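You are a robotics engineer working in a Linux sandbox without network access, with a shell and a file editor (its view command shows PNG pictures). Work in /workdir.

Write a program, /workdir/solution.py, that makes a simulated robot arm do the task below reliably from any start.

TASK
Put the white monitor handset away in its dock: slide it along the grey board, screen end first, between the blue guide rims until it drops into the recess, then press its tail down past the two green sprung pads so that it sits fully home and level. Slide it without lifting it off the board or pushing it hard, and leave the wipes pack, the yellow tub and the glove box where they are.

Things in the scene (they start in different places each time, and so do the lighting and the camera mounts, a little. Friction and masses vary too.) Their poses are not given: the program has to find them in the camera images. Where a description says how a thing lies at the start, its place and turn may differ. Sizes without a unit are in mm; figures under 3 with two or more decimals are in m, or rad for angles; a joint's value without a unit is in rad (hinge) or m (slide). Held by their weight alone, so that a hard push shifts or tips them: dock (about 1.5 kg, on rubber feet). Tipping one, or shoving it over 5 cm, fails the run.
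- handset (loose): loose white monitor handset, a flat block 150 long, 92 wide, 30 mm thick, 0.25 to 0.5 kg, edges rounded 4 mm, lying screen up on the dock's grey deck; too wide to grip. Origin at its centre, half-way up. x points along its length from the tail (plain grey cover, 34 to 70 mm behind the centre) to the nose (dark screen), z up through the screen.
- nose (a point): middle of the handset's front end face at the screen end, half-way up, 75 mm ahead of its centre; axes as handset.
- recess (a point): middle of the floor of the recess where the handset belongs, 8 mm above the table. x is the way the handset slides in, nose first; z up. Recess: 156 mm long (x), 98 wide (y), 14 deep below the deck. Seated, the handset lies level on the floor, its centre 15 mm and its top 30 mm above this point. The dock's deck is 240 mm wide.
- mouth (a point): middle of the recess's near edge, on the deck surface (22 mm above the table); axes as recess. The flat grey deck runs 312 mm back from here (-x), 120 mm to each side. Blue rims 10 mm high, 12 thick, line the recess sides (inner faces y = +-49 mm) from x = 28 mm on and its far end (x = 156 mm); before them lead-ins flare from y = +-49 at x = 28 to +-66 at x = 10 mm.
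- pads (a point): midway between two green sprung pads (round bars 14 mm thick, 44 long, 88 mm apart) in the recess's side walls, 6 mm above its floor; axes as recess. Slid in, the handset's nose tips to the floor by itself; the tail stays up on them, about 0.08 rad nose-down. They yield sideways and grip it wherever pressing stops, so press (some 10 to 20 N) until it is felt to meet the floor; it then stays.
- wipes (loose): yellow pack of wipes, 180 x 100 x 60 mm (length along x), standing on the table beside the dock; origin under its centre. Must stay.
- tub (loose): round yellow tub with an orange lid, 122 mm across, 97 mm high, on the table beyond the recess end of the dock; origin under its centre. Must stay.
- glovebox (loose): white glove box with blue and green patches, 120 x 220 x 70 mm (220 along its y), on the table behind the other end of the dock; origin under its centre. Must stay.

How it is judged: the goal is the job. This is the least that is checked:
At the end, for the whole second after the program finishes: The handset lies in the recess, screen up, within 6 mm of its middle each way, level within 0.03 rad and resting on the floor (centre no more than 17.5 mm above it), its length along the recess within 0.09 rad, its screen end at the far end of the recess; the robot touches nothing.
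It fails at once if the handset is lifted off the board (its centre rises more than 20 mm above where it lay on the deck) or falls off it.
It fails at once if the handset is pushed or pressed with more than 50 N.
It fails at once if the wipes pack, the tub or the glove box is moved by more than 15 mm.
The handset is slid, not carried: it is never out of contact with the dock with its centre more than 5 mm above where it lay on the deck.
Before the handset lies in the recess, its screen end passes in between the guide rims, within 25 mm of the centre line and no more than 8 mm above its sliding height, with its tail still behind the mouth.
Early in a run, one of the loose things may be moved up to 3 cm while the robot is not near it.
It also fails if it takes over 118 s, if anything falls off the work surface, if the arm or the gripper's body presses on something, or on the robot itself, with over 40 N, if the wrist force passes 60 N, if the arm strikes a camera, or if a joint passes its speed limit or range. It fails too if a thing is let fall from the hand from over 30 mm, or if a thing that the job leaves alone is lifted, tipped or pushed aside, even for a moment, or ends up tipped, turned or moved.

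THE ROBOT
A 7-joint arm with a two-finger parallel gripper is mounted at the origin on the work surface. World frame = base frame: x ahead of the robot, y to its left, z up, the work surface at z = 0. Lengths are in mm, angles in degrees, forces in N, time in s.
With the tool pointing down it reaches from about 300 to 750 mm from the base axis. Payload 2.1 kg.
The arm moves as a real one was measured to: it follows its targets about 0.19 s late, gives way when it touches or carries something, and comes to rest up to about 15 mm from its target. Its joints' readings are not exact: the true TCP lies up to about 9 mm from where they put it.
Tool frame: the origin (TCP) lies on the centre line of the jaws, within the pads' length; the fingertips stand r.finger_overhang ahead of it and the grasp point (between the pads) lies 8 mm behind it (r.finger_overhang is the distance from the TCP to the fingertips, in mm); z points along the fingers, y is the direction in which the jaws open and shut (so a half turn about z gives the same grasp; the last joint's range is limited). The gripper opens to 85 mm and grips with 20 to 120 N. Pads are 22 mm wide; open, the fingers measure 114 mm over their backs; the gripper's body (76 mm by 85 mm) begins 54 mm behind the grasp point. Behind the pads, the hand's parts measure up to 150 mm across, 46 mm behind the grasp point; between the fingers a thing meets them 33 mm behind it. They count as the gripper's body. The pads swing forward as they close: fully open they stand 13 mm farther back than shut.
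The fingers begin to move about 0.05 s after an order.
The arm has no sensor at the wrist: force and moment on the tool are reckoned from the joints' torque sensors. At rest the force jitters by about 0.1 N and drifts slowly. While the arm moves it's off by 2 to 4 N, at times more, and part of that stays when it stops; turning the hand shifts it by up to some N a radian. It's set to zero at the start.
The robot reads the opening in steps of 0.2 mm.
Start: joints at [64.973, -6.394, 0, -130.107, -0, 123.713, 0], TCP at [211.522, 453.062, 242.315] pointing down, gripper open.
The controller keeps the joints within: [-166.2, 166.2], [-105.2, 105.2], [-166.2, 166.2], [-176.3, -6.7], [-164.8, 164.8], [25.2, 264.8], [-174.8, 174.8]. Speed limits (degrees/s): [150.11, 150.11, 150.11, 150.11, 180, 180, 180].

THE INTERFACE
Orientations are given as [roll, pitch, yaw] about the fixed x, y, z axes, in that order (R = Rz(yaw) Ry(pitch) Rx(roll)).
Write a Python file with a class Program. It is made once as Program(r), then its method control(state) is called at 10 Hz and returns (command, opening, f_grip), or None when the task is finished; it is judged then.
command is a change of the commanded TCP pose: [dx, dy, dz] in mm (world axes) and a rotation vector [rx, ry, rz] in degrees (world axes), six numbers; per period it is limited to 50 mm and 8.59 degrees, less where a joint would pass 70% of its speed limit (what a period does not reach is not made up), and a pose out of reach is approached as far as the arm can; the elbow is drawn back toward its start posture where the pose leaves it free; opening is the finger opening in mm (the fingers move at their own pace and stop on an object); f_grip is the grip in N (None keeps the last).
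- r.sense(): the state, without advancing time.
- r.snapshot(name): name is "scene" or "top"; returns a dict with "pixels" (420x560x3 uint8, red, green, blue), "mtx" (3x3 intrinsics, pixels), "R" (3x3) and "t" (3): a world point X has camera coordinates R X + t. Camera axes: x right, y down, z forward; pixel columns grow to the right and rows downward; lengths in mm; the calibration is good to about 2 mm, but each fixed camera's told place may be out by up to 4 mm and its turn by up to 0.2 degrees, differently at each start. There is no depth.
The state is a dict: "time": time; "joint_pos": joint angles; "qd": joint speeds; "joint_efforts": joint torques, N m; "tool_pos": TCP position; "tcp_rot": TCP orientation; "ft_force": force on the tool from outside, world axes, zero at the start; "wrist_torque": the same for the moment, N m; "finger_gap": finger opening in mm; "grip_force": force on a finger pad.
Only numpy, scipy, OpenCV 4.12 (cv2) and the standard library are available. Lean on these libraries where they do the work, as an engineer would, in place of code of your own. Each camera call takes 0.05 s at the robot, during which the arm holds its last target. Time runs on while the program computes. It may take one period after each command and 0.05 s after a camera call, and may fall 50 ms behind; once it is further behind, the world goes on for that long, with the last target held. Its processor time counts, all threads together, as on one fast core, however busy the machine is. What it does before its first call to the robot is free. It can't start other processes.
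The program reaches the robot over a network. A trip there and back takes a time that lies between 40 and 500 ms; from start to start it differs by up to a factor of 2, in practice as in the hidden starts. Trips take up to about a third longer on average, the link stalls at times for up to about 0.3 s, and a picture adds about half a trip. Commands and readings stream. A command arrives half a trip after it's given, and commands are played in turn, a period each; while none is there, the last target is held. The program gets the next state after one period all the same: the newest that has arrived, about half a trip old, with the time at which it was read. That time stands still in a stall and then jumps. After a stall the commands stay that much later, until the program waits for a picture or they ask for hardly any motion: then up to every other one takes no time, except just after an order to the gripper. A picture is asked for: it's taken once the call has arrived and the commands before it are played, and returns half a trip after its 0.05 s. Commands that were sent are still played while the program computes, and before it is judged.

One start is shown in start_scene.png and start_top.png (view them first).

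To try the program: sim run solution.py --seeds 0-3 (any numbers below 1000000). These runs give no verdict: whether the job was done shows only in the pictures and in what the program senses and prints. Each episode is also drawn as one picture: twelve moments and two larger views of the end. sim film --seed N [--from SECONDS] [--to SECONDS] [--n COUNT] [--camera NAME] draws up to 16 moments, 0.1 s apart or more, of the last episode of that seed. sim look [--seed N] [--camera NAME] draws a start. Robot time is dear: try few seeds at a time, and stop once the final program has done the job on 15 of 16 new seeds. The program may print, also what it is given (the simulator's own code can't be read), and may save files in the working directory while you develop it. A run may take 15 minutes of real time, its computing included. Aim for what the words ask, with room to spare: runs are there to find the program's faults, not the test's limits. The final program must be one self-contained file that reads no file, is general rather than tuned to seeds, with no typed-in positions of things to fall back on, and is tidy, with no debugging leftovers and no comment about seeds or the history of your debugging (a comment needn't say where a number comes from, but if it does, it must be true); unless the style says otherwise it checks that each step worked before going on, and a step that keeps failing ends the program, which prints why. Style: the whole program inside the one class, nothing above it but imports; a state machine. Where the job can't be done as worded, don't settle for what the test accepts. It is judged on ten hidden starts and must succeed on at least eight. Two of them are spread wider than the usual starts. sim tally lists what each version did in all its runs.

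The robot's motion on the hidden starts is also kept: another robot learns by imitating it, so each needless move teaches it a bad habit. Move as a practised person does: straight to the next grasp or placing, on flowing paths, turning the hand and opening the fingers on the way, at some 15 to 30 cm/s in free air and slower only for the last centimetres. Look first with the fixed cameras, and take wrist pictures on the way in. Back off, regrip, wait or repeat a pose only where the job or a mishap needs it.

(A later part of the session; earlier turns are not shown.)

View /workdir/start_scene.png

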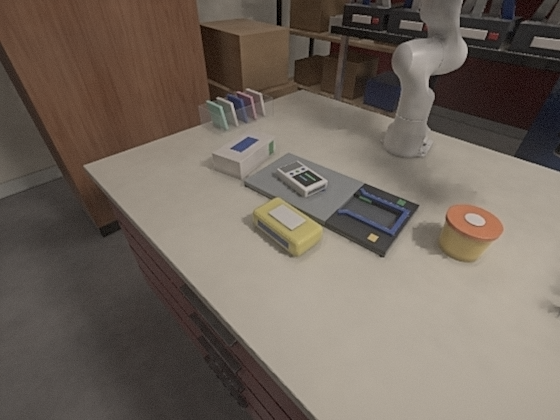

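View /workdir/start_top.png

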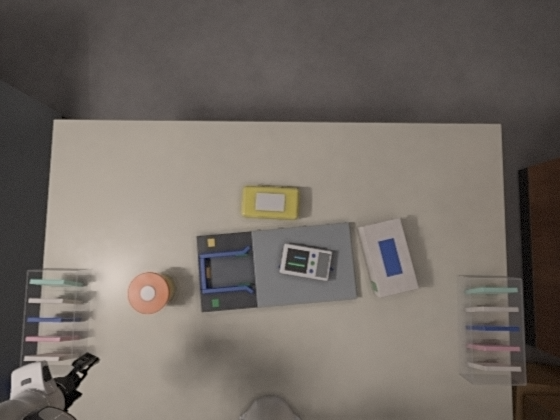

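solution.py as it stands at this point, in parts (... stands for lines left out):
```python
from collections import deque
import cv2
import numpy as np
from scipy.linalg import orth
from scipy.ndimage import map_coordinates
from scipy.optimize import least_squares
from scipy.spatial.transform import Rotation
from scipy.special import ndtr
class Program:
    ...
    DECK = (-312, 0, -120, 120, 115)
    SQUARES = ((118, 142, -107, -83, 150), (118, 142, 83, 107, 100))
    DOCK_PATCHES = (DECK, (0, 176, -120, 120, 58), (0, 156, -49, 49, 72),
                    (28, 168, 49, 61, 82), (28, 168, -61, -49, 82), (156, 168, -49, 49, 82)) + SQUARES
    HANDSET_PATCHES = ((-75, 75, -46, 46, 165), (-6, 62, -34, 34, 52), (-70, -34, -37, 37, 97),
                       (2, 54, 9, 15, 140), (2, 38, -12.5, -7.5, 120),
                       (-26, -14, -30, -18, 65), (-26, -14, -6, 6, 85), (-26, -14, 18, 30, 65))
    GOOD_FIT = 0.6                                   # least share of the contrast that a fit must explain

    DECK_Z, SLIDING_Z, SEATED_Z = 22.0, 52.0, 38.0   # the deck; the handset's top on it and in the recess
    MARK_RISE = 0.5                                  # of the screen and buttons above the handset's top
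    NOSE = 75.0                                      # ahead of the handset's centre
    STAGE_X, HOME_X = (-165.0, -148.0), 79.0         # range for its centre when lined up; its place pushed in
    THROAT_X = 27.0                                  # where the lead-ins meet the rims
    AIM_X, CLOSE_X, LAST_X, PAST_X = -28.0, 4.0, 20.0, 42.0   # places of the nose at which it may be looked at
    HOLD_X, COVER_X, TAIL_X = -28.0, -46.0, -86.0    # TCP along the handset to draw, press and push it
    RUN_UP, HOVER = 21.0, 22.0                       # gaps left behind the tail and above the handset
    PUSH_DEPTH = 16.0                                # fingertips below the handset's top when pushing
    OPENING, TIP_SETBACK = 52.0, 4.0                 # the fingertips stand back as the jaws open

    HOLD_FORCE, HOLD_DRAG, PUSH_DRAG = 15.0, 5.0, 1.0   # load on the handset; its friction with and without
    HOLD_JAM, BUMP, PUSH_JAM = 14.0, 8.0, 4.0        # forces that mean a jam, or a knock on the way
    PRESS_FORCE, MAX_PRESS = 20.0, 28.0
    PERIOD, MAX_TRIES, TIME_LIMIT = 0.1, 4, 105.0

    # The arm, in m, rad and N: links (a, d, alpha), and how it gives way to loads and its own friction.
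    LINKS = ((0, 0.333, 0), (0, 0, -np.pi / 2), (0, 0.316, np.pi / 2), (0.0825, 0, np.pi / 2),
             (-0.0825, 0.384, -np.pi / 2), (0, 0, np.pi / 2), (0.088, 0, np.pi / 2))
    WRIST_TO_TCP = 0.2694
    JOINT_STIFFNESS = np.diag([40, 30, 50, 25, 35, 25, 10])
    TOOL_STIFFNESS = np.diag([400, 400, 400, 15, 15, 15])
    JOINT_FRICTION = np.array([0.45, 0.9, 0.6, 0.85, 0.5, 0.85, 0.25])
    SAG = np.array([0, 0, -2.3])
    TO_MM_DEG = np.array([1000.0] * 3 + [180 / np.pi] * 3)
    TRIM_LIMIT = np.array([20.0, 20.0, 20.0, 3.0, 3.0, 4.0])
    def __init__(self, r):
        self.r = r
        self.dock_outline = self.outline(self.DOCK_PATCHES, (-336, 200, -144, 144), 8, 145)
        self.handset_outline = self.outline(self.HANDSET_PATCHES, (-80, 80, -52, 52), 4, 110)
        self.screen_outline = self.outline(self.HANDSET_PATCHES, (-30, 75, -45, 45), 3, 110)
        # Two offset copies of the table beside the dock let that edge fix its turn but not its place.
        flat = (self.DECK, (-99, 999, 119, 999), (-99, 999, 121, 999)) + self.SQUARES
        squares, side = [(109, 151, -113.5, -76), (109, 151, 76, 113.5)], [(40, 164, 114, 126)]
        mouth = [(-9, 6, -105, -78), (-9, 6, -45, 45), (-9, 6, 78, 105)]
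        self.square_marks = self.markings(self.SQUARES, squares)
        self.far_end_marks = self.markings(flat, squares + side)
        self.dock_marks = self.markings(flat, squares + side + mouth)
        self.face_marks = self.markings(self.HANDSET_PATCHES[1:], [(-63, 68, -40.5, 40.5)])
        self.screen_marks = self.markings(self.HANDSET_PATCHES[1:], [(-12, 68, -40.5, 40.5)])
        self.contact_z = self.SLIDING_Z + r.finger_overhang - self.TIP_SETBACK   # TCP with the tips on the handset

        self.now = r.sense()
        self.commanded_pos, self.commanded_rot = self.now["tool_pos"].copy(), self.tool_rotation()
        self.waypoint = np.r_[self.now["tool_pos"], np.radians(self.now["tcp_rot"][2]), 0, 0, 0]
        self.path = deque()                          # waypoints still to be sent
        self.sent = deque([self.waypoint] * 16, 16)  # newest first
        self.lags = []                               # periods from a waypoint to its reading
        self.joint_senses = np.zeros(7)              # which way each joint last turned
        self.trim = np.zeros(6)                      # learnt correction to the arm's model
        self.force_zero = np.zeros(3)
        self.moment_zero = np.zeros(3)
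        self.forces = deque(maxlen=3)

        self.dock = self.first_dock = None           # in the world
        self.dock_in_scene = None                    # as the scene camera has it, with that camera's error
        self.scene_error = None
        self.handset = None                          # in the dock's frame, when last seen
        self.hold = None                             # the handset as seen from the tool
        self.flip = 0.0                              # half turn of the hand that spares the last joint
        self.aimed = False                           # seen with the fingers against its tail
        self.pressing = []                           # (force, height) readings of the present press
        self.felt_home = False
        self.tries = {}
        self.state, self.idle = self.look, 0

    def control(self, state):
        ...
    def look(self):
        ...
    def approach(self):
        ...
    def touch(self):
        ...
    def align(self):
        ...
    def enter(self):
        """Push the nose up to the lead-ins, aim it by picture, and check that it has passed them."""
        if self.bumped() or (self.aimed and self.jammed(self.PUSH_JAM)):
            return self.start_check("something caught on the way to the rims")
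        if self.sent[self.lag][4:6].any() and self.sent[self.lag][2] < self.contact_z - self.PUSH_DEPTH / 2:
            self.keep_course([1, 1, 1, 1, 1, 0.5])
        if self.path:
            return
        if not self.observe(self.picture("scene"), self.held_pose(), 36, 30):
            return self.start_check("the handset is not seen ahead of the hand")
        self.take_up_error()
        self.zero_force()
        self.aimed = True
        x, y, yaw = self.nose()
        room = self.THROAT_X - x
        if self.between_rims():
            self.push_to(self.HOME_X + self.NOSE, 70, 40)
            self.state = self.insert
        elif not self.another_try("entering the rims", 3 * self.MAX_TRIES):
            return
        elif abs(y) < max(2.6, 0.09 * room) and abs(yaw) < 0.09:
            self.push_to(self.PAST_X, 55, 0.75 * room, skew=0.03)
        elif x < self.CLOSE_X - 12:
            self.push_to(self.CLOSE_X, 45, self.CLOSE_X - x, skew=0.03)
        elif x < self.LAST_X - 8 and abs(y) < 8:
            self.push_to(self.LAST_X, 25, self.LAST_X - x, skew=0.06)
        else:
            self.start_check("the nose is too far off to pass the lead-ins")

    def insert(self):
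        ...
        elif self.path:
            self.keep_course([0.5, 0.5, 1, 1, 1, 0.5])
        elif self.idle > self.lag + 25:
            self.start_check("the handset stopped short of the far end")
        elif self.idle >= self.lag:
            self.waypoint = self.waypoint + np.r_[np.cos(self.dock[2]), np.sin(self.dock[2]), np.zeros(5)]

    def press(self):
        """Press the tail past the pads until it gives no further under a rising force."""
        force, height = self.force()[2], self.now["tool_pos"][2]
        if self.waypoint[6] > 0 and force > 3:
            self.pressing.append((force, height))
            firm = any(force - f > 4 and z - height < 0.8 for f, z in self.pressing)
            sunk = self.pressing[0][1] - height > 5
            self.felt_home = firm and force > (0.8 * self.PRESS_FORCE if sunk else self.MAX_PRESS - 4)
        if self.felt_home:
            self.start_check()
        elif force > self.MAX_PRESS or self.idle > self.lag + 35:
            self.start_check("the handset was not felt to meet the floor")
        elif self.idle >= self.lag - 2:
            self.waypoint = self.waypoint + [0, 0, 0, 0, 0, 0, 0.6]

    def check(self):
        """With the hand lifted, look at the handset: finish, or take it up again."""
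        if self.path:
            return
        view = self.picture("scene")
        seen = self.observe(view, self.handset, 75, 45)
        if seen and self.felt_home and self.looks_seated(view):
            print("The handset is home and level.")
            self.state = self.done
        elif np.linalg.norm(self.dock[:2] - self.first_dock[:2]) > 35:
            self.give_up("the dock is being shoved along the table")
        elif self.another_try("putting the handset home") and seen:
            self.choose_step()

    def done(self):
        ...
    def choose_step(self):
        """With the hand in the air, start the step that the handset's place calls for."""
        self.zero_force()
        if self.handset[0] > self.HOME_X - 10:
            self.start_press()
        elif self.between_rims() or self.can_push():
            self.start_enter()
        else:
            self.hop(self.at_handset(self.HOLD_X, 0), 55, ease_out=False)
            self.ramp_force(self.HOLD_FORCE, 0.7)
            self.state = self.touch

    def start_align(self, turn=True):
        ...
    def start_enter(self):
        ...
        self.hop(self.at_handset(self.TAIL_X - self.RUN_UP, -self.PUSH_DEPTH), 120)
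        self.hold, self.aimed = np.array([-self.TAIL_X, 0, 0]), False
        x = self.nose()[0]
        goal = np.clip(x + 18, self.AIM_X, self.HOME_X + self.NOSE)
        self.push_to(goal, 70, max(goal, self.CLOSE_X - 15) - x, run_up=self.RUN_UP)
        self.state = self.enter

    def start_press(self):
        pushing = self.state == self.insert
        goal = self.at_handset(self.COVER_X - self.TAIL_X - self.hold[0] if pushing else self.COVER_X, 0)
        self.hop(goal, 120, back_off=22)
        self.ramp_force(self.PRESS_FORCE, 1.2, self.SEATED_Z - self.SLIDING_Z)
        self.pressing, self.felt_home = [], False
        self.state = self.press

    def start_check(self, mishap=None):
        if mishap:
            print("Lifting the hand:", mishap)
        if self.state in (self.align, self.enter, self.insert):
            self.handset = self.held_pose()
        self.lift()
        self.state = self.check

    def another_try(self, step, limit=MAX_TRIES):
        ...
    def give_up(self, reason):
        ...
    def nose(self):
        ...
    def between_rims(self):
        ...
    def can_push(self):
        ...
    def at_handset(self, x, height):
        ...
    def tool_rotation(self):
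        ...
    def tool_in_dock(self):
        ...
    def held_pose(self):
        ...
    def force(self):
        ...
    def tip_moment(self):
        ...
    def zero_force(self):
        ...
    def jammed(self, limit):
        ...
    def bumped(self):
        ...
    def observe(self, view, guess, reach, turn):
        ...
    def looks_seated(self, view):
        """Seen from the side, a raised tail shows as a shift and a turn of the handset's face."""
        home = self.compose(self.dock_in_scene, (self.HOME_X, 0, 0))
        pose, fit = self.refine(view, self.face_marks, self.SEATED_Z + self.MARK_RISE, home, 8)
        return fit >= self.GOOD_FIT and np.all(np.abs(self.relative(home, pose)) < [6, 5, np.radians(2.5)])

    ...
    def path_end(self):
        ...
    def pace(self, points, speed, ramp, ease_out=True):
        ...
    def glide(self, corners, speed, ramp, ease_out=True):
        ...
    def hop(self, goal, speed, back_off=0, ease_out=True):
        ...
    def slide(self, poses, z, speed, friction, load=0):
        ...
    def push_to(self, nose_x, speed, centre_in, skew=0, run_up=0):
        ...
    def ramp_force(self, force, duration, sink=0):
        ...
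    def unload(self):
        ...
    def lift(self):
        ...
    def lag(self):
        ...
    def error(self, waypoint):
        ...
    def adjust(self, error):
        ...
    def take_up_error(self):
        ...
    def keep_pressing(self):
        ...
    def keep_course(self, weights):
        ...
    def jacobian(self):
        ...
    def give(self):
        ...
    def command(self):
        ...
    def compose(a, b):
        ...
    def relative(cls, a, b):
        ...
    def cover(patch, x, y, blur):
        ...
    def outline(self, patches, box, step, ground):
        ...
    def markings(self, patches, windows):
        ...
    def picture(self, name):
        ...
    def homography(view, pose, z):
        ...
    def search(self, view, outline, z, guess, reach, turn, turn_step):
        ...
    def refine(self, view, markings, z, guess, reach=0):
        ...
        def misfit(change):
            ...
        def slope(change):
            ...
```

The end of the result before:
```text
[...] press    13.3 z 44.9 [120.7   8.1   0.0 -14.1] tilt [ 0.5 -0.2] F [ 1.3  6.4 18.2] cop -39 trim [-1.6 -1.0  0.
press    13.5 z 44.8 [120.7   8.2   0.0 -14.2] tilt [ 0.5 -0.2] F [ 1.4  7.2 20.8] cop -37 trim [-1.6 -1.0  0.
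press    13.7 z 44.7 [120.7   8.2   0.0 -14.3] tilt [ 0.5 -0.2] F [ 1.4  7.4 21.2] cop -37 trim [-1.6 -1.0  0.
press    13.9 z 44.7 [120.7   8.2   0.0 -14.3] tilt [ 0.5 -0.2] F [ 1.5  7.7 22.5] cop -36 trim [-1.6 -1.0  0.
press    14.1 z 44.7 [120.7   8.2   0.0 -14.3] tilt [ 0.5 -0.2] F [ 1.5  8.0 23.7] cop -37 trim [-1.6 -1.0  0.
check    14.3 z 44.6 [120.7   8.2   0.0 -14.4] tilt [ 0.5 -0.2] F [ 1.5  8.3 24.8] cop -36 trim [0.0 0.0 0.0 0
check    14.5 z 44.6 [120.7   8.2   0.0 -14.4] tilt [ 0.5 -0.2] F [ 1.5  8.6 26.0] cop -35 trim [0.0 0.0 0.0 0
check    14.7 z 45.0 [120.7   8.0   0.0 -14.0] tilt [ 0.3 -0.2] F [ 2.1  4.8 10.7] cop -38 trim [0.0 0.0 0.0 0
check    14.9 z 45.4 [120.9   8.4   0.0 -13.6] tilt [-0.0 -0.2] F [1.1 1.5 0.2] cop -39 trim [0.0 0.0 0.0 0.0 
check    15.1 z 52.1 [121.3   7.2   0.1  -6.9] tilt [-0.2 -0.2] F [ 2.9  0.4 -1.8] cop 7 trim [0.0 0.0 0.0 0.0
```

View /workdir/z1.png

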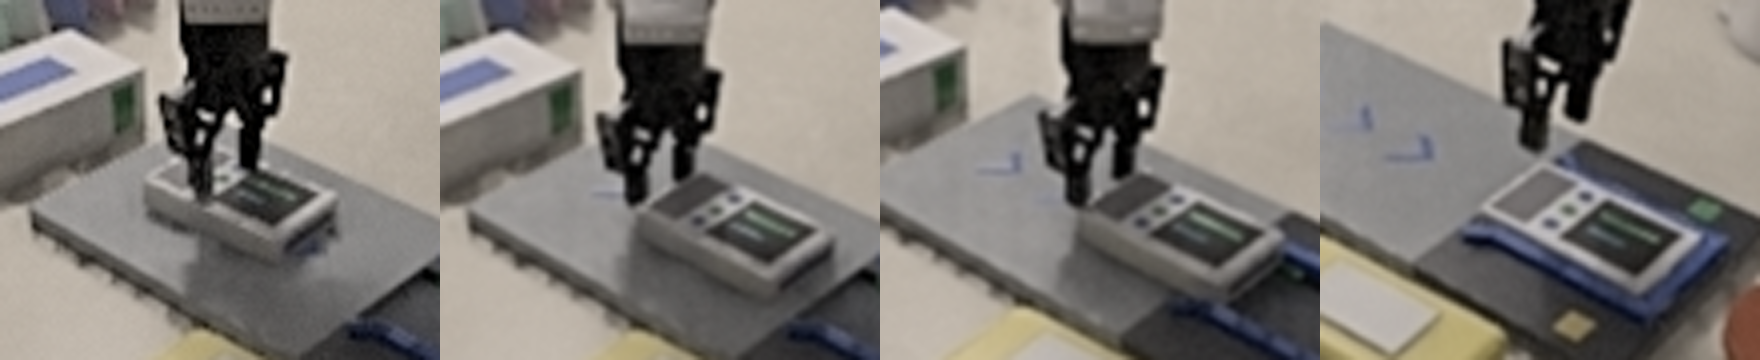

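```bash
cd /workdir/dev; python3 - <<'E'
s=open('../solution.py').read()
def rep(a,b):
    global s
    assert s.count(a)==1,(s.count(a),a)
    s=s.replace(a,b)
def between(a,b,new):
    global s
    i=s.index(a);j=s.index(b,i);s=s[:i]+new+s[j:]
rep("GOOD_FIT = 0.6 ","GOOD_FIT = 0.55")
between("    def press(self)","    def check(self)",'''    def press(self):
        """Press the tail past the pads until it gives no further under a rising force."""
        force, height = self.force()[2], self.now["tool_pos"][2]
        self.pressing.append((force, height))
        firm = any(force - f > 5 and abs(z - height) < 0.8 for f, z in self.pressing if f > 4)
        self.felt_home = firm and force > self.press_force - 3
        if self.felt_home:
            self.start_check()
        elif force > self.MAX_PRESS or self.idle > self.lag + 35:
            self.start_check("the handset was not felt to meet the floor")
        elif self.idle >= self.lag - 2:
            self.waypoint = self.waypoint + [0, 0, 0, 0, 0, 0, 0.6]

''')
between("    def start_press(self)","    def start_check",'''    def start_press(self):
        """Come down on the tail's cover; a press that has to be repeated is a little harder."""
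        place = self.COVER_X
        if self.state == self.insert:                # the push has shown where the fingers really are
            place -= self.hold[0] + self.TAIL_X
        self.press_force = self.SECOND_PRESS if self.pressing else self.FIRST_PRESS
        self.hop(self.at_handset(place, 0), 120, back_off=22)
        self.ramp_force(self.press_force, 1.2, self.SEATED_Z - self.SLIDING_Z)
        self.pressing = []
        self.state = self.press

''')
rep("PRESS_FORCE, MAX_PRESS = 20.0, 28.0","FIRST_PRESS, SECOND_PRESS, MAX_PRESS = 19.0, 26.0, 32.0")
rep("        self.felt_home = False\n        self.tries","        self.press_force, self.felt_home = self.FIRST_PRESS, False\n        self.tries")
rep("        self.zero_force()\n        if self.handset[0]","        self.zero_force()\n        self.felt_home = False\n        if self.handset[0]")
rep("[6, 5, np.radians(2.5)]","[5, 4, np.radians(1.5)]")
open('../solution.py','w').write(s)
E
cd ..; cat solution.py dev/wrap.txt > dev/inj.py; cat >> dev/inj.py <<'E'
    def at_handset(s,x,h):
        if s.state==s.look: s.handset=s.handset+[24,-18,0]; print('  INJECTED stale pose')
        return _P.at_handset(s,x,h)
    def start_press(s):
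        if not hasattr(s,'_x'):
            s._x=1; print('  INJECTED skipped press'); s.path.clear(); s.hop(s.at_handset(-46,50),120,22); s.felt_home=True; s.state=s.check
        else: _P.start_press(s)
E
cat solution.py dev/wrap.txt > dev/wide.py; cat >> dev/wide.py <<'E'
    n=0
    def can_push(s): return s.n>90 and _P.can_push(s)
    def start_align(s,turn=True):
        if s.n>90: return _P.start_align(s,turn)
        if s.n==0: s.sg=np.sign(s.handset[2]); s.gy=50*np.sign(s.handset[1])
        s.n+=1
        if s.n>3 or (abs(s.handset[2])>.52 and abs(s.handset[1]-s.gy)<12): s.n=99; s.tries={}; return s.start_check('WIDE START MADE')
        s.slide(np.linspace(s.held_pose(),(-125 if s.sg>0 else -200,s.gy,s.sg*.6),20),s.contact_z,60,s.HOLD_DRAG,s.HOLD_FORCE); s.state=s.align
E
f(){ sed 's/| dock \(\[[^]]*\]\).*nose/\1 nose/' | grep -v drawn; }; sim run dev/inj.py --seeds 104 | f; sim run dev/wide.py --seeds 9,13 | f
```

```text
seed 104: ran (18.81 s, 0.05 s of it while the program computed)
  peaks (forces smoothed over 0.04 s; joint_speed as a share of its limit): {'wrist_N': 19.82, 'joint_speed': 0.31}
  printed:
      t=0.3 look handset [-169.1   18.4] -3.6 0.99 [610.9 -47.4] nose [-94.2  13.6] 
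      INJECTED stale pose
      t=4.4 approach handset [-168.9   19.4] -3.5 0.93 [615.1 -47.4] nose [-94.   14.8] 
      t=7.3 enter handset [-92.6   6.2] -1.4 0.91 [615.1 -47.4] nose [-17.6   4.4] expected [-99.7   3.6] -0.7
      t=8.6 enter handset [-70.9   2.4] -1.2 0.9 [615.2 -47.4] nose [4.1 0.9] expected [-71.1   2. ] -1.3
      t=10.0 enter handset [-34.7   1.5] -1.6 0.92 [615.6 -47.3] nose [40.3 -0.5] expected [-34.1   1.6] -1.4
      INJECTED skipped press
      t=13.8 check handset [80.2  3.2] -2.0 0.84 [614.3 -47.6] nose [155.2   0.6] expected [129.9   5.9] -0.0
      t=13.8 check handset [76.7  4.9] -1.7 0.82 [614.3 -47.6] nose [151.6   2.7] expected [80.2  3.2] -2.0
      pressed z=-14.2 F=[-5.3  0.3 18.6] lag=5
      t=17.4 check handset [82.5 -1.7] 0.1 0.95 [614.5 -47.6] nose [157.5  -1.6] expected [76.6  8.6] -4.9
      t=17.4 check handset [80.9 -0.2] 0.2 0.95 [614.5 -47.6] nose [155.9   0.1] expected [82.5 -1.7] 0.1
    The handset is home and level.
      log /workdir/dev/logs/23.pkl
1 run
seed 9: ran (24.38 s, 0.11 s of it while the program computed)
  peaks (forces smoothed over 0.04 s; joint_speed as a share of its limit): {'wrist_N': 19.3, 'joint_speed': 0.34}
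  printed:
      t=0.2 look handset [-150.2   29.2] 16.7 0.98 [662.1  77.2] nose [-78.4  50.8] 
      t=3.8 approach handset [-149.2   29.2] 16.7 0.94 [654.8  77.8] nose [-77.3  50.7] 
      t=6.7 align handset [-128.    38.6] 31.6 0.76 [654.7  77.8] nose [-64.1  78. ] expected [-125.    43.5] 33.1
    Lifting the hand: WIDE START MADE
      t=7.9 check handset [-126.4   40.7] 31.5 0.9 [654.8  77.8] nose [-62.5  79.9] expected [-126.8   38.3] 31.7
      t=12.0 align handset [-144.6   -9.2] 7.3 0.95 [654.8  77.8] nose [-70.3   0.4] expected [-150.4  -18.1] 0.6
      t=15.2 enter handset [-96.   -4.5] 1.9 0.96 [654.8  77.8] nose [-21.1  -2. ] expected [-102.1   -4.1] 2.0
      t=16.9 enter handset [-33.3  -0.4] 1.3 0.96 [654.8  77.8] nose [41.7  1.3] expected [-33.3  -1.5] 2.0
      pressed z=-14.2 F=[-5.4  1.5 16.8] lag=5
      t=22.9 check handset [80.  -1.9] -0.2 0.95 [654.8  77.8] nose [155.   -2.1] expected [119.2   4.4] -0.7
      t=22.9 check handset [79.3 -0.3] 0.2 0.95 [654.8  77.8] nose [154.3   0. ] expected [80.  -1.9] -0.2
    The handset is home and level.
      log /workdir/dev/logs/24.pkl
seed 13: ran (29.62 s, 0.32 s of it while the program computed)
  peaks (forces smoothed over 0.04 s; joint_speed as a share of its limit): {'wrist_N': 21.29, 'joint_speed': 0.26}
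  printed:
      t=0.3 look handset [-188.9   32.3] -20.1 0.98 [683.9  81.9] nose [-118.5    6.5] 
      t=4.0 approach handset [-188.2   31.7] -20.1 0.98 [678.2  80.6] nose [-117.8    6. ] 
      t=6.8 align handset [-193.9   42.5] -26.8 0.96 [678.1  80.6] nose [-127.     8.7] expected [-198.8   42.3] -34.4
      t=8.1 align handset [-197.7   49.6] -31.8 0.96 [678.1  80.5] nose [-134.    10.1] expected [-198.4   48.1] -33.3
    Lifting the hand: WIDE START MADE
      t=9.4 check handset [-198.2   50. ] -32.2 0.97 [678.1  80.6] nose [-134.7   10.1] expected [-195.5   47.9] -31.8
      t=13.7 align handset [-168.8   12.5] -8.1 0.95 [678.2  80.5] nose [-94.6   1.9] expected [-165.    16.7] -0.4
      t=17.4 enter handset [-93.9  -6.7] -2.3 0.98 [678.1  80.6] nose [-19.   -9.8] expected [-100.2   -0.4] -1.7
      t=18.8 enter handset [-71.8  -2.3] -2.1 0.98 [678.2  80.5] nose [ 3.2 -5. ] expected [-70.7   0.9] -1.7
      t=20.2 enter handset [-52.2   3.1] -2.0 0.98 [678.2  80.5] nose [22.8  0.5] expected [-54.1   3. ] -2.0
      t=21.5 enter handset [-32.8   4.2] -0.9 0.98 [678.2  80.6] nose [42.2  2.9] expected [-31.3   3.1] -1.6
      pressed z=-14.5 F=[-5.4  0.7 18. ] lag=5
      t=28.1 check handset [80.2 -1.7] -0.2 0.98 [678.2  80.6] nose [155.2  -2. ] expected [115.6  -5.5] -0.5
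      t=28.1 check handset [79.2 -0.4] 0.1 0.98 [678.2  80.6] nose [154.2  -0.3] expected [80.2 -1.7] -0.2
    The handset is home and level.
      log /workdir/dev/logs/25.pkl
2 run
```

```bash
cd /workdir; sed -i 's/\[5, 4, np.radians(1.5)\]/[5, 2, np.radians(1.5)]/' solution.py; cat solution.py; awk 'length>120' solution.py; python3 -m pyflakes solution.py
```

```text
from collections import deque

import cv2
import numpy as np
from scipy.linalg import orth
from scipy.ndimage import map_coordinates
from scipy.optimize import least_squares
from scipy.spatial.transform import Rotation
from scipy.special import ndtr


class Program:
    """Slides the handset into its dock and presses it home.

    States: look > approach > [touch > align] > enter > insert > press > check > done.
    A handset too far off the centre line to be steered in from behind is first drawn onto the line
    with two fingertips on its top. It is then pushed in from behind, aimed by picture, since a
    corner that meets a lead-in can catch there. After a mishap, check looks again and picks up from there.

    Plane poses are (x, y, yaw) in mm and rad. The dock's frame has its origin at the mouth.
    A waypoint is the TCP's (x, y, z, yaw) followed by the force expected on the fingertips.
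    """

    # Looks of the things: rectangles (x0, x1, y0, y1, grey level) in their own frames.
    DECK = (-312, 0, -120, 120, 115)
    SQUARES = ((118, 142, -107, -83, 150), (118, 142, 83, 107, 100))
    DOCK_PATCHES = (DECK, (0, 176, -120, 120, 58), (0, 156, -49, 49, 72),
                    (28, 168, 49, 61, 82), (28, 168, -61, -49, 82), (156, 168, -49, 49, 82)) + SQUARES
    HANDSET_PATCHES = ((-75, 75, -46, 46, 165), (-6, 62, -34, 34, 52), (-70, -34, -37, 37, 97),
                       (2, 54, 9, 15, 140), (2, 38, -12.5, -7.5, 120),
                       (-26, -14, -30, -18, 65), (-26, -14, -6, 6, 85), (-26, -14, 18, 30, 65))
    GOOD_FIT = 0.55                                  # least share of the contrast that a fit must explain

    DECK_Z, SLIDING_Z, SEATED_Z = 22.0, 52.0, 38.0   # the deck; the handset's top on it and in the recess
    MARK_RISE = 0.5                                  # of the screen and buttons above the handset's top
    NOSE = 75.0                                      # ahead of the handset's centre
    STAGE_X, HOME_X = (-165.0, -148.0), 79.0         # range for its centre when lined up; its place pushed in
    THROAT_X = 27.0                                  # where the lead-ins meet the rims
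    AIM_X, CLOSE_X, LAST_X, PAST_X = -28.0, 4.0, 20.0, 42.0   # places of the nose at which it may be looked at
    HOLD_X, COVER_X, TAIL_X = -28.0, -46.0, -86.0    # TCP along the handset to draw, press and push it
    RUN_UP, HOVER = 21.0, 22.0                       # gaps left behind the tail and above the handset
    PUSH_DEPTH = 16.0                                # fingertips below the handset's top when pushing
    OPENING, TIP_SETBACK = 52.0, 4.0                 # the fingertips stand back as the jaws open

    HOLD_FORCE, HOLD_DRAG, PUSH_DRAG = 15.0, 5.0, 1.0   # load on the handset; its friction with and without
    HOLD_JAM, BUMP, PUSH_JAM = 14.0, 8.0, 4.0        # forces that mean a jam, or a knock on the way
    FIRST_PRESS, SECOND_PRESS, MAX_PRESS = 19.0, 26.0, 32.0
    PERIOD, MAX_TRIES, TIME_LIMIT = 0.1, 4, 105.0

    # The arm, in m, rad and N: links (a, d, alpha), and how it gives way to loads and its own friction.
    LINKS = ((0, 0.333, 0), (0, 0, -np.pi / 2), (0, 0.316, np.pi / 2), (0.0825, 0, np.pi / 2),
             (-0.0825, 0.384, -np.pi / 2), (0, 0, np.pi / 2), (0.088, 0, np.pi / 2))
    WRIST_TO_TCP = 0.2694
    JOINT_STIFFNESS = np.diag([40, 30, 50, 25, 35, 25, 10])
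    TOOL_STIFFNESS = np.diag([400, 400, 400, 15, 15, 15])
    JOINT_FRICTION = np.array([0.45, 0.9, 0.6, 0.85, 0.5, 0.85, 0.25])
    SAG = np.array([0, 0, -2.3])
    TO_MM_DEG = np.array([1000.0] * 3 + [180 / np.pi] * 3)
    TRIM_LIMIT = np.array([20.0, 20.0, 20.0, 3.0, 3.0, 4.0])

    def __init__(self, r):
        self.r = r
        self.dock_outline = self.outline(self.DOCK_PATCHES, (-336, 200, -144, 144), 8, 145)
        self.handset_outline = self.outline(self.HANDSET_PATCHES, (-80, 80, -52, 52), 4, 110)
        self.screen_outline = self.outline(self.HANDSET_PATCHES, (-30, 75, -45, 45), 3, 110)
        # Two offset copies of the table beside the dock let that edge fix its turn but not its place.
        flat = (self.DECK, (-99, 999, 119, 999), (-99, 999, 121, 999)) + self.SQUARES
        squares, side = [(109, 151, -113.5, -76), (109, 151, 76, 113.5)], [(40, 164, 114, 126)]
        mouth = [(-9, 6, -105, -78), (-9, 6, -45, 45), (-9, 6, 78, 105)]
        self.square_marks = self.markings(self.SQUARES, squares)
        self.far_end_marks = self.markings(flat, squares + side)
        self.dock_marks = self.markings(flat, squares + side + mouth)
        self.face_marks = self.markings(self.HANDSET_PATCHES[1:], [(-63, 68, -40.5, 40.5)])
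        self.screen_marks = self.markings(self.HANDSET_PATCHES[1:], [(-12, 68, -40.5, 40.5)])
        self.contact_z = self.SLIDING_Z + r.finger_overhang - self.TIP_SETBACK   # TCP with the tips on the handset

        self.now = r.sense()
        self.commanded_pos, self.commanded_rot = self.now["tool_pos"].copy(), self.tool_rotation()
        self.waypoint = np.r_[self.now["tool_pos"], np.radians(self.now["tcp_rot"][2]), 0, 0, 0]
        self.path = deque()                          # waypoints still to be sent
        self.sent = deque([self.waypoint] * 16, 16)  # newest first
        self.lags = []                               # periods from a waypoint to its reading
        self.joint_senses = np.zeros(7)              # which way each joint last turned
        self.trim = np.zeros(6)                      # learnt correction to the arm's model
        self.force_zero = np.zeros(3)
        self.moment_zero = np.zeros(3)
        self.forces = deque(maxlen=3)

        self.dock = self.first_dock = None           # in the world
        self.dock_in_scene = None                    # as the scene camera has it, with that camera's error
        self.scene_error = None
        self.handset = None                          # in the dock's frame, when last seen
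        self.hold = None                             # the handset as seen from the tool
        self.flip = 0.0                              # half turn of the hand that spares the last joint
        self.aimed = False                           # seen with the fingers against its tail
        self.pressing = []                           # (force, height) readings of the present press
        self.press_force, self.felt_home = self.FIRST_PRESS, False
        self.tries = {}
        self.state, self.idle = self.look, 0

    def control(self, state):
        self.now = state
        self.forces.append(self.force())
        if state["time"] > self.TIME_LIMIT and self.state != self.done:
            self.give_up("out of time")
        self.state()
        if self.state == self.done and not self.path:
            return None
        if self.path:
            self.waypoint, self.idle = self.path.popleft(), 0
        else:
            self.idle += 1
        self.sent.appendleft(self.waypoint)
        return self.command(), self.OPENING, None

    # ------------------------------------------------------------------ states

    def look(self):
        """Find the dock and the handset from above, and set off for the handset's tail."""
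        if not self.another_try("finding the dock and the handset"):
            return
        view = self.picture("top")
        dock = self.search(view, self.dock_outline, self.DECK_Z, (550, 0, np.pi / 2), 360, 45, 5)
        dock, dock_fit = self.refine(view, self.square_marks, self.DECK_Z, dock, 24)
        dock, _ = self.refine(view, self.dock_marks, self.DECK_Z, dock)
        handset = self.search(view, self.handset_outline, self.SLIDING_Z,
                              self.compose(dock, (self.DECK[0] / 2, 0, 0)), 120, 60, 5)
        handset, handset_fit = self.refine(view, self.face_marks, self.SLIDING_Z, handset)
        if min(dock_fit, handset_fit) < self.GOOD_FIT:
            return
        self.dock, self.first_dock, self.handset = dock, dock, self.relative(dock, handset)
        if np.degrees(max(handset[2], dock[2]) - np.arctan2(handset[1], handset[0])) > 155:
            self.flip = -np.pi
        place = self.TAIL_X - self.RUN_UP if self.can_push() else self.HOLD_X
        start, goal = self.waypoint[:4], self.at_handset(place, self.HOVER)
        self.glide([start, start + (goal - start) * [0.5, 0.5, 0, 0.5], goal + [0, 0, 110, 0], goal], 290, 0.7)
        self.state = self.approach

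    def approach(self):
        """Time the arm's lag on the way; on arrival look again, as the handset may have been moved."""
        if np.linalg.norm(self.sent[-3][:3] - self.sent[-4][:3]) > 15:
            gaps = np.linalg.norm(np.array(self.sent)[:, :3] - self.now["tool_pos"], axis=1)
            self.lags.append(gaps.argmin() + 1)
        if self.path:
            return
        if self.observe(self.picture("scene"), self.handset, 45, 20):
            self.choose_step()
        else:
            self.another_try("seeing the handset from the side")

    def touch(self):
        """Come down on the handset until it is felt to bear the fingertips."""
        if self.path:
            return
        if self.idle >= self.lag:
            self.keep_pressing()
        if self.force()[2] > 0.5 * self.HOLD_FORCE:
            if abs(self.now["tool_pos"][2] - self.waypoint[2]) > 14:
                return self.start_check("the fingertips met something other than the handset")
            self.contact_z = self.now["tool_pos"][2]
            self.hold = self.relative(self.tool_in_dock(), self.handset)
            self.start_align()
        elif self.idle > self.lag + 20:
            self.start_check("the fingertips did not meet the handset")

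    def align(self):
        """Draw the handset onto the centre line, and check by picture that it can be pushed in."""
        if self.jammed(self.HOLD_JAM) or self.now["tool_pos"][2] < self.contact_z - 6:
            return self.start_check("the handset did not slide with the fingertips")
        self.keep_pressing()
        self.keep_course([1, 1, 0, 0, 0, 0.5])
        if self.path:
            return
        if not self.observe(self.picture("scene"), self.held_pose(), 30, 40):
            return self.start_check("the handset is not seen under the hand")
        fingers = self.relative(self.handset, self.tool_in_dock())
        if self.can_push():
            self.start_enter()
        elif abs(fingers[0] - self.HOLD_X) > 25 or abs(fingers[1]) > 25:
            self.start_check("the fingertips have slipped")
        elif self.another_try("lining the handset up", 2 * self.MAX_TRIES):
            self.take_up_error()
            self.start_align(turn=abs(self.handset[2]) > 0.35)

    def enter(self):
        """Push the nose up to the lead-ins, aim it by picture, and check that it has passed them."""
        if self.bumped() or (self.aimed and self.jammed(self.PUSH_JAM)):
            return self.start_check("something caught on the way to the rims")
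        if self.sent[self.lag][4:6].any() and self.sent[self.lag][2] < self.contact_z - self.PUSH_DEPTH / 2:
            self.keep_course([1, 1, 1, 1, 1, 0.5])
        if self.path:
            return
        if not self.observe(self.picture("scene"), self.held_pose(), 36, 30):
            return self.start_check("the handset is not seen ahead of the hand")
        self.take_up_error()
        self.zero_force()
        self.aimed = True
        x, y, yaw = self.nose()
        room = self.THROAT_X - x
        if self.between_rims():
            self.push_to(self.HOME_X + self.NOSE, 70, 40)
            self.state = self.insert
        elif not self.another_try("entering the rims", 3 * self.MAX_TRIES):
            return
        elif abs(y) < max(2.6, 0.09 * room) and abs(yaw) < 0.09:
            self.push_to(self.PAST_X, 55, 0.75 * room, skew=0.03)
        elif x < self.CLOSE_X - 12:
            self.push_to(self.CLOSE_X, 45, self.CLOSE_X - x, skew=0.03)
        elif x < self.LAST_X - 8 and abs(y) < 8:
            self.push_to(self.LAST_X, 25, self.LAST_X - x, skew=0.06)
        else:
            self.start_check("the nose is too far off to pass the lead-ins")

    def insert(self):
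        """Push on until the nose is at the far end and the tail has dropped onto the pads."""
        short = self.HOME_X - self.held_pose()[0]
        stopped = self.jammed(self.PUSH_JAM)
        if short < (5 if stopped else 2) and (stopped or not self.path):
            self.path.clear()
            self.handset = np.array([self.HOME_X - short, 0, 0])
            self.start_press()
        elif stopped:
            self.start_check("the handset caught between the rims")
        elif self.path:
            self.keep_course([0.5, 0.5, 1, 1, 1, 0.5])
        elif self.idle > self.lag + 25:
            self.start_check("the handset stopped short of the far end")
        elif self.idle >= self.lag:
            self.waypoint = self.waypoint + np.r_[np.cos(self.dock[2]), np.sin(self.dock[2]), np.zeros(5)]

    def press(self):
        """Press the tail past the pads until it gives no further under a rising force."""
        force, height = self.force()[2], self.now["tool_pos"][2]
        self.pressing.append((force, height))
        firm = any(force - f > 5 and abs(z - height) < 0.8 for f, z in self.pressing if f > 4)
        self.felt_home = firm and force > self.press_force - 3
        if self.felt_home:
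            self.start_check()
        elif force > self.MAX_PRESS or self.idle > self.lag + 35:
            self.start_check("the handset was not felt to meet the floor")
        elif self.idle >= self.lag - 2:
            self.waypoint = self.waypoint + [0, 0, 0, 0, 0, 0, 0.6]

    def check(self):
        """With the hand lifted, look at the handset: finish, or take it up again."""
        if self.path:
            return
        view = self.picture("scene")
        seen = self.observe(view, self.handset, 75, 45)
        if seen and self.felt_home and self.looks_seated(view):
            print("The handset is home and level.")
            self.state = self.done
        elif np.linalg.norm(self.dock[:2] - self.first_dock[:2]) > 35:
            self.give_up("the dock is being shoved along the table")
        elif self.another_try("putting the handset home") and seen:
            self.choose_step()

    def done(self):
        """Nothing is left but to play out the last waypoints."""

    # ------------------------------------------------------------------ transitions

    def choose_step(self):
        """With the hand in the air, start the step that the handset's place calls for."""
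        self.zero_force()
        self.felt_home = False
        if self.handset[0] > self.HOME_X - 10:
            self.start_press()
        elif self.between_rims() or self.can_push():
            self.start_enter()
        else:
            self.hop(self.at_handset(self.HOLD_X, 0), 55, ease_out=False)
            self.ramp_force(self.HOLD_FORCE, 0.7)
            self.state = self.touch

    def start_align(self, turn=True):
        """Draw the handset toward the centre line, allowing for it turning less than the hand does."""
< truncated lines 278-345 >
...(self.dock, self.compose(self.handset, (x, 0, self.flip)))
        return np.array([x, y, self.contact_z + height, yaw])

    def tool_rotation(self):
        return Rotation.from_euler("xyz", self.now["tcp_rot"], degrees=True)

    def tool_in_dock(self):
        yaw = np.radians(self.now["tcp_rot"][2]) - self.flip - self.dock[2]
        return np.r_[self.relative(self.dock, self.now["tool_pos"])[:2], (yaw + np.pi) % (2 * np.pi) - np.pi]

    def held_pose(self):
        """Where the handset is if it has moved with the hand since it was last seen."""
        return self.compose(self.tool_in_dock(), self.hold)

    def force(self):
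        return self.now["ft_force"] - self.force_zero

    def tip_moment(self):
        return self.now["wrist_torque"] - np.cross([0, 0, -self.WRIST_TO_TCP], self.now["ft_force"])

    def zero_force(self):
        self.force_zero, self.moment_zero = self.now["ft_force"].copy(), self.tip_moment()
        self.forces.extend([np.zeros(3)] * self.forces.maxlen)

    def jammed(self, limit):
        return np.linalg.norm(np.mean(self.forces, axis=0)[:2]) > limit

    def bumped(self):
        """Any large force, once the load on the handset has had time to go."""
        return np.linalg.norm(np.mean(self.forces, axis=0)) > self.BUMP and not any(point[6] for point in self.sent)

    def observe(self, view, guess, reach, turn):
        """Update the dock and the handset from a scene picture; true if both are seen."""
        last = self.dock if self.dock_in_scene is None else self.dock_in_scene
        for dock_reach in (4, 20, 44):
            dock, fit = self.refine(view, self.square_marks, self.DECK_Z, last, dock_reach)
            if fit >= self.GOOD_FIT:
                break
        else:
            return False
        dock, _ = self.refine(view, self.far_end_marks, self.DECK_Z, dock)
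        if self.scene_error is None:
            self.scene_error = self.relative(dock, self.dock + 0.35 * (dock - self.dock))
        self.dock_in_scene, self.dock = dock, self.compose(dock, self.scene_error)
        z = np.interp(guess[0], [0, 30, self.HOME_X], [self.SLIDING_Z, 45, 40])   # the screen sinks as it tips in
        pose = self.search(view, self.screen_outline, z, self.compose(dock, guess), reach, turn, 5)
        pose, fit = self.refine(view, self.screen_marks, z + self.MARK_RISE, pose)
        if fit < self.GOOD_FIT:
            return False
        self.handset = self.relative(dock, pose)
        self.hold = self.relative(self.tool_in_dock(), self.handset)
        return True

    def looks_seated(self, view):
        """Seen from the side, a raised tail shows as a shift and a turn of the handset's face."""
        home = self.compose(self.dock_in_scene, (self.HOME_X, 0, 0))
        pose, fit = self.refine(view, self.face_marks, self.SEATED_Z + self.MARK_RISE, home, 8)
        return fit >= self.GOOD_FIT and np.all(np.abs(self.relative(home, pose)) < [5, 2, np.radians(1.5)])

    # ------------------------------------------------------------------ paths

    def path_end(self):
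        return self.path[-1] if self.path else self.waypoint

    def pace(self, points, speed, ramp, ease_out=True):
        """Resample a line of (x, y, z, yaw), one point a period, easing in and out over ramp seconds."""
        points = np.asarray(points)
        steps = np.linalg.norm(np.diff(points, axis=0) * [1, 1, 1, 120], axis=1)
        along = np.r_[0, np.cumsum(steps + 1e-6)]
        duration = max(along[-1] / speed + ramp, 2 * ramp)
        t = np.arange(self.PERIOD / 2, duration, self.PERIOD)
        edge = np.minimum(t, duration - t) if ease_out else t
        progress = np.cumsum(np.sin(np.pi / 2 * np.minimum(edge / ramp, 1)) ** 2)
        return np.column_stack([np.interp(progress / progress[-1] * along[-1], along, c) for c in points.T])

    def glide(self, corners, speed, ramp, ease_out=True):
        """Move through free air along a cubic Bezier curve."""
        u = np.linspace(0, 1, 100)[:, None]
        curve = np.hstack([(1 - u) ** 3, 3 * u * (1 - u) ** 2, 3 * u ** 2 * (1 - u), u ** 3]) @ np.array(corners)
        self.path.extend(np.r_[point, 0, 0, 0] for point in self.pace(curve, speed, ramp, ease_out))

    def hop(self, goal, speed, back_off=0, ease_out=True):
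        """Arrive at the goal from above, in an arc over the handset if the hand is still low."""
        start = self.path_end()[:4]
        if start[2] > self.contact_z + self.HOVER / 2:
            leave = over = np.r_[goal[:2], start[2], goal[3]]
        else:
            over = np.r_[goal[:2], self.contact_z + 36, goal[3]]
            leave = np.r_[self.compose((*start[:2], self.dock[2]), (-back_off, 0, 0))[:2], over[2], start[3]]
        self.glide([start, leave, over, goal], speed, 0.3, ease_out)

    def slide(self, poses, z, speed, friction, load=0):
        """Take the handset through poses in the dock's frame, leaning into its friction."""
        fingers = self.relative(self.hold, (0, 0, self.flip))
        tools = np.array([self.compose(self.dock, self.compose(pose, fingers)) for pose in poses])
        points = self.pace(np.insert(tools, 2, z, axis=1), speed, 0.4)
        drag = self.path_end()[4:6]
        for point, step in zip(points, np.gradient(points[:, :2], axis=0)):
            drag = drag + 0.4 * (-friction * step / (np.linalg.norm(step) + 1e-6) - drag)
            self.path.append(np.r_[point, drag, load])

    def push_to(self, nose_x, speed, centre_in, skew=0, run_up=0):
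        """Push from behind; over centre_in mm the nose comes to the centre line and the yaw within skew."""
        x, y, yaw = self.nose()
        run, span = np.linspace(0, max(nose_x - x, 1), 60), [0, max(centre_in, 6)]
        noses = zip(x + run, np.interp(run, span, [y, 0]), np.interp(run, span, [yaw, np.clip(yaw, -skew, skew)]))
        poses = [self.compose(self.handset, (-run_up, 0, 0))] + [self.compose(n, (-self.NOSE, 0, 0)) for n in noses]
        self.slide(poses, self.contact_z - self.PUSH_DEPTH, speed, self.PUSH_DRAG)

    def ramp_force(self, force, duration, sink=0):
        start = self.path_end()
        goal = np.r_[start[:4] + [0, 0, sink, 0], 0, 0, force]
        self.path.extend(np.linspace(start, goal, round(duration / self.PERIOD) + 1)[1:])

    def unload(self):
        """Take the load off the fingertips where they are."""
        self.path.clear()
        self.path.extend(np.linspace(self.waypoint, np.r_[self.now["tool_pos"], self.waypoint[3], 0, 0, 0], 4)[1:])
        self.trim = np.zeros(6)

    def lift(self):
        self.unload()
        start = self.path_end()[:4]
        goal = np.r_[start[:2], self.contact_z + 50, start[3]]
        self.path.extend(np.r_[point, 0, 0, 0] for point in self.pace([start, goal], 180, 0.3))

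    # ------------------------------------------------------------------ servo

    @property
    def lag(self):
        return int(np.clip(np.median(self.lags), 3, 12)) if self.lags else 6

    def error(self, waypoint):
        """From the tool to a waypoint: mm, and a rotation vector in degrees."""
        turn = Rotation.from_euler("xyz", [np.pi, 0, waypoint[3]]) * self.tool_rotation().inv()
        return np.r_[waypoint[:3] - self.now["tool_pos"], turn.as_rotvec(degrees=True)]

    def adjust(self, error):
        """Trim an error away, slowly enough to be stable with the lag."""
        self.trim = np.clip(self.trim + error * 0.5 / self.lag, -self.TRIM_LIMIT, self.TRIM_LIMIT)

    def take_up_error(self):
        """At rest: go on from where the tool really is, without a step in its target."""
        error = self.error(self.waypoint) * [1, 1, 0, 0, 0, 1]
        self.trim = self.trim + error
        self.waypoint = self.waypoint - np.r_[error[:3], np.radians(error[5]), 0, 0, 0]
        self.sent.extendleft([self.waypoint] * self.sent.maxlen)

    def keep_pressing(self):
        """Hold the force on the handset, and roll the hand so that both fingertips share it."""
        excess = self.force()[2] - self.sent[self.lag - 1][6]
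        heading = np.array([np.cos(self.waypoint[3]), np.sin(self.waypoint[3]), 0])
        uneven = np.clip((self.tip_moment() - self.moment_zero) @ heading, -0.5, 0.5)
        self.adjust(np.r_[0, 0, 1.5 * excess, 3 * uneven * heading])

    def keep_course(self, weights):
        """Steer toward the nearest point of the stretch of path that the arm should be on by now."""
        recent = np.array(self.sent)[self.lag - 2:self.lag + 3]
        line = np.vstack([np.linspace(a, b, 6) for a, b in zip(recent, recent[1:])])
        nearest = line[np.linalg.norm(line[:, :2] - self.now["tool_pos"][:2], axis=1).argmin()]
        self.adjust(self.error(nearest) * weights)

    def jacobian(self):
        rot, origin, axes, origins = np.eye(3), np.zeros(3), [], []
        for (a, d, alpha), angle in zip(self.LINKS, np.radians(self.now["joint_pos"])):
            origin = origin + a * rot[:, 0]
            rot = rot @ Rotation.from_euler("XZ", [alpha, angle]).as_matrix()
            origin = origin + d * rot[:, 2]
            axes.append(rot[:, 2])
            origins.append(origin)
        tcp = origin + self.WRIST_TO_TCP * rot[:, 2]
        return np.hstack([np.cross(axes, tcp - np.array(origins)), axes]).T

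    def give(self):
        """How far the expected force, sag and the joints' friction will hold the tool off its target."""
        jacobian = self.jacobian()
        move = self.sent[0] - self.sent[1]
        turns = np.linalg.pinv(jacobian) @ np.r_[move[:3] / 1000, 0, 0, move[3]]
        self.joint_senses = np.clip(self.joint_senses + np.clip(turns / 0.002, -0.7, 0.7), -1, 1)
        torque = jacobian[:3].T @ (self.waypoint[4:] + self.SAG) - self.JOINT_FRICTION * self.joint_senses
        stiffness = self.JOINT_STIFFNESS + jacobian.T @ self.TOOL_STIFFNESS @ jacobian
        return jacobian @ np.linalg.solve(stiffness, torque) * self.TO_MM_DEG

    def command(self):
        """Step to the waypoint, set off by as much as the arm will give way."""
        offset = self.trim - self.give()
        pos = self.waypoint[:3] + offset[:3]
        rot = Rotation.from_rotvec(offset[3:], degrees=True) * Rotation.from_euler("xyz", [np.pi, 0, self.waypoint[3]])
        step = np.r_[pos - self.commanded_pos, (rot * self.commanded_rot.inv()).as_rotvec(degrees=True)]
        step /= max(1, np.linalg.norm(step[:3]) / 45, np.linalg.norm(step[3:]) / 8)
        self.commanded_pos = self.commanded_pos + step[:3]
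        self.commanded_rot = Rotation.from_rotvec(step[3:], degrees=True) * self.commanded_rot
        return step

    # ------------------------------------------------------------------ plane geometry

    @staticmethod
    def compose(a, b):
        """Pose b (x, y, yaw), given in frame a, in the frame that a is given in."""
        c, s = np.cos(a[2]), np.sin(a[2])
        return np.array([a[0] + c * b[0] - s * b[1], a[1] + s * b[0] + c * b[1], a[2] + b[2]])

    @classmethod
    def relative(cls, a, b):
        """Pose b as seen from frame a."""
        return cls.compose((0, 0, -a[2]), (b[0] - a[0], b[1] - a[1], b[2]))

    # ------------------------------------------------------------------ vision

    @staticmethod
    def cover(patch, x, y, blur):
        """How much of a blurred rectangular patch lies at the points x, y."""
        x0, x1, y0, y1 = patch[:4]
        return (ndtr((x - x0) / blur) - ndtr((x - x1) / blur)) * (ndtr((y - y0) / blur) - ndtr((y - y1) / blur))

    def outline(self, patches, box, step, ground):
        """Grey drawing of a thing seen from above, for the coarse search."""
        x, y = np.meshgrid(np.arange(box[0], box[1], step), np.arange(box[2], box[3], step))
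        image = np.full(x.shape, float(ground))
        for patch in patches:
            image += self.cover(patch, x, y, step / 2) * (patch[4] - image)
        return image.astype(np.float32), box, step

    def markings(self, patches, windows):
        """Sample points inside the windows, with bases for shading alone and for shading with the patches."""
        x, y = np.hstack([np.mgrid[x0:x1 + 0.1:1.5, y0:y1 + 0.1:1.5].reshape(2, -1) for x0, x1, y0, y1 in windows])
        points = np.array([x, y, np.ones_like(x)])
        looks = np.column_stack([points.T] + [self.cover(patch, x, y, 1.8) for patch in patches])
        return points, orth(points.T), orth(looks, 1e-6)

    def picture(self, name):
        shot = self.r.snapshot(name)
        self.now = self.r.sense()
        grey = cv2.cvtColor(shot["pixels"], cv2.COLOR_RGB2GRAY).astype(np.float32)
        return grey, shot["mtx"] @ np.column_stack([shot["R"], shot["t"]])

    @staticmethod
    def homography(view, pose, z):
        """From the level plane at height z, in the frame of pose, to pixels."""
        c, s = np.cos(pose[2]), np.sin(pose[2])
        return view[1] @ np.array([[c, -s, pose[0]], [s, c, pose[1]], [0, 0, z], [0, 0, 1]])

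    def search(self, view, outline, z, guess, reach, turn, turn_step):
        """Best match of a drawing within reach (mm) and turn (degrees) of a guess."""
        template, box, step = outline
        corner = np.array([box[0], box[2]]) - reach
        size = tuple(int(n + 2 * reach / step) for n in template.shape[::-1])
        grid = np.array([[step, 0, corner[0]], [0, step, corner[1]], [0, 0, 1]])
        matches = []
        for yaw in np.radians(np.arange(-turn, turn + 0.1, turn_step)):
            frame = self.compose(guess, (0, 0, yaw))
            plan = cv2.warpPerspective(view[0], self.homography(view, frame, z) @ grid, size,
                                       flags=cv2.INTER_LINEAR | cv2.WARP_INVERSE_MAP)
            _, score, _, (i, j) = cv2.minMaxLoc(cv2.matchTemplate(plan, template, cv2.TM_CCOEFF_NORMED))
            matches.append((score, self.compose(frame, (i * step - reach, j * step - reach, 0))))
        return max(matches, key=lambda match: match[0])[1]

    def refine(self, view, markings, z, guess, reach=0):
        """Sub-pixel pose of a thing's markings, and the share of the contrast that they explain."""
        points, shading, looks = markings
        scale = np.array([1, 1, 0.01])

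        def misfit(change):
            u, v, w = self.homography(view, guess + change * scale, z) @ points
            seen = map_coordinates(view[0], [v / w, u / w], order=1, mode="nearest", output=float)
            contrast = np.std(seen - shading @ (shading.T @ seen))
            return (seen - looks @ (looks.T @ seen) + 1e-3) / (contrast + 1e-3)

        def slope(change):
            return np.column_stack([misfit(change + d) - misfit(change - d) for d in 0.5 * np.eye(3)])

        shifts = np.arange(-reach, reach + 1, 4.0)
        start = min((np.array([x, y, 0]) for x in shifts for y in shifts), key=lambda c: np.abs(misfit(c)).sum())
        fit = least_squares(misfit, start, slope, loss="soft_l1", f_scale=0.4, ftol=1e-4, max_nfev=15)
        return guess + fit.x * scale, 1 - np.mean(fit.fun ** 2)
```

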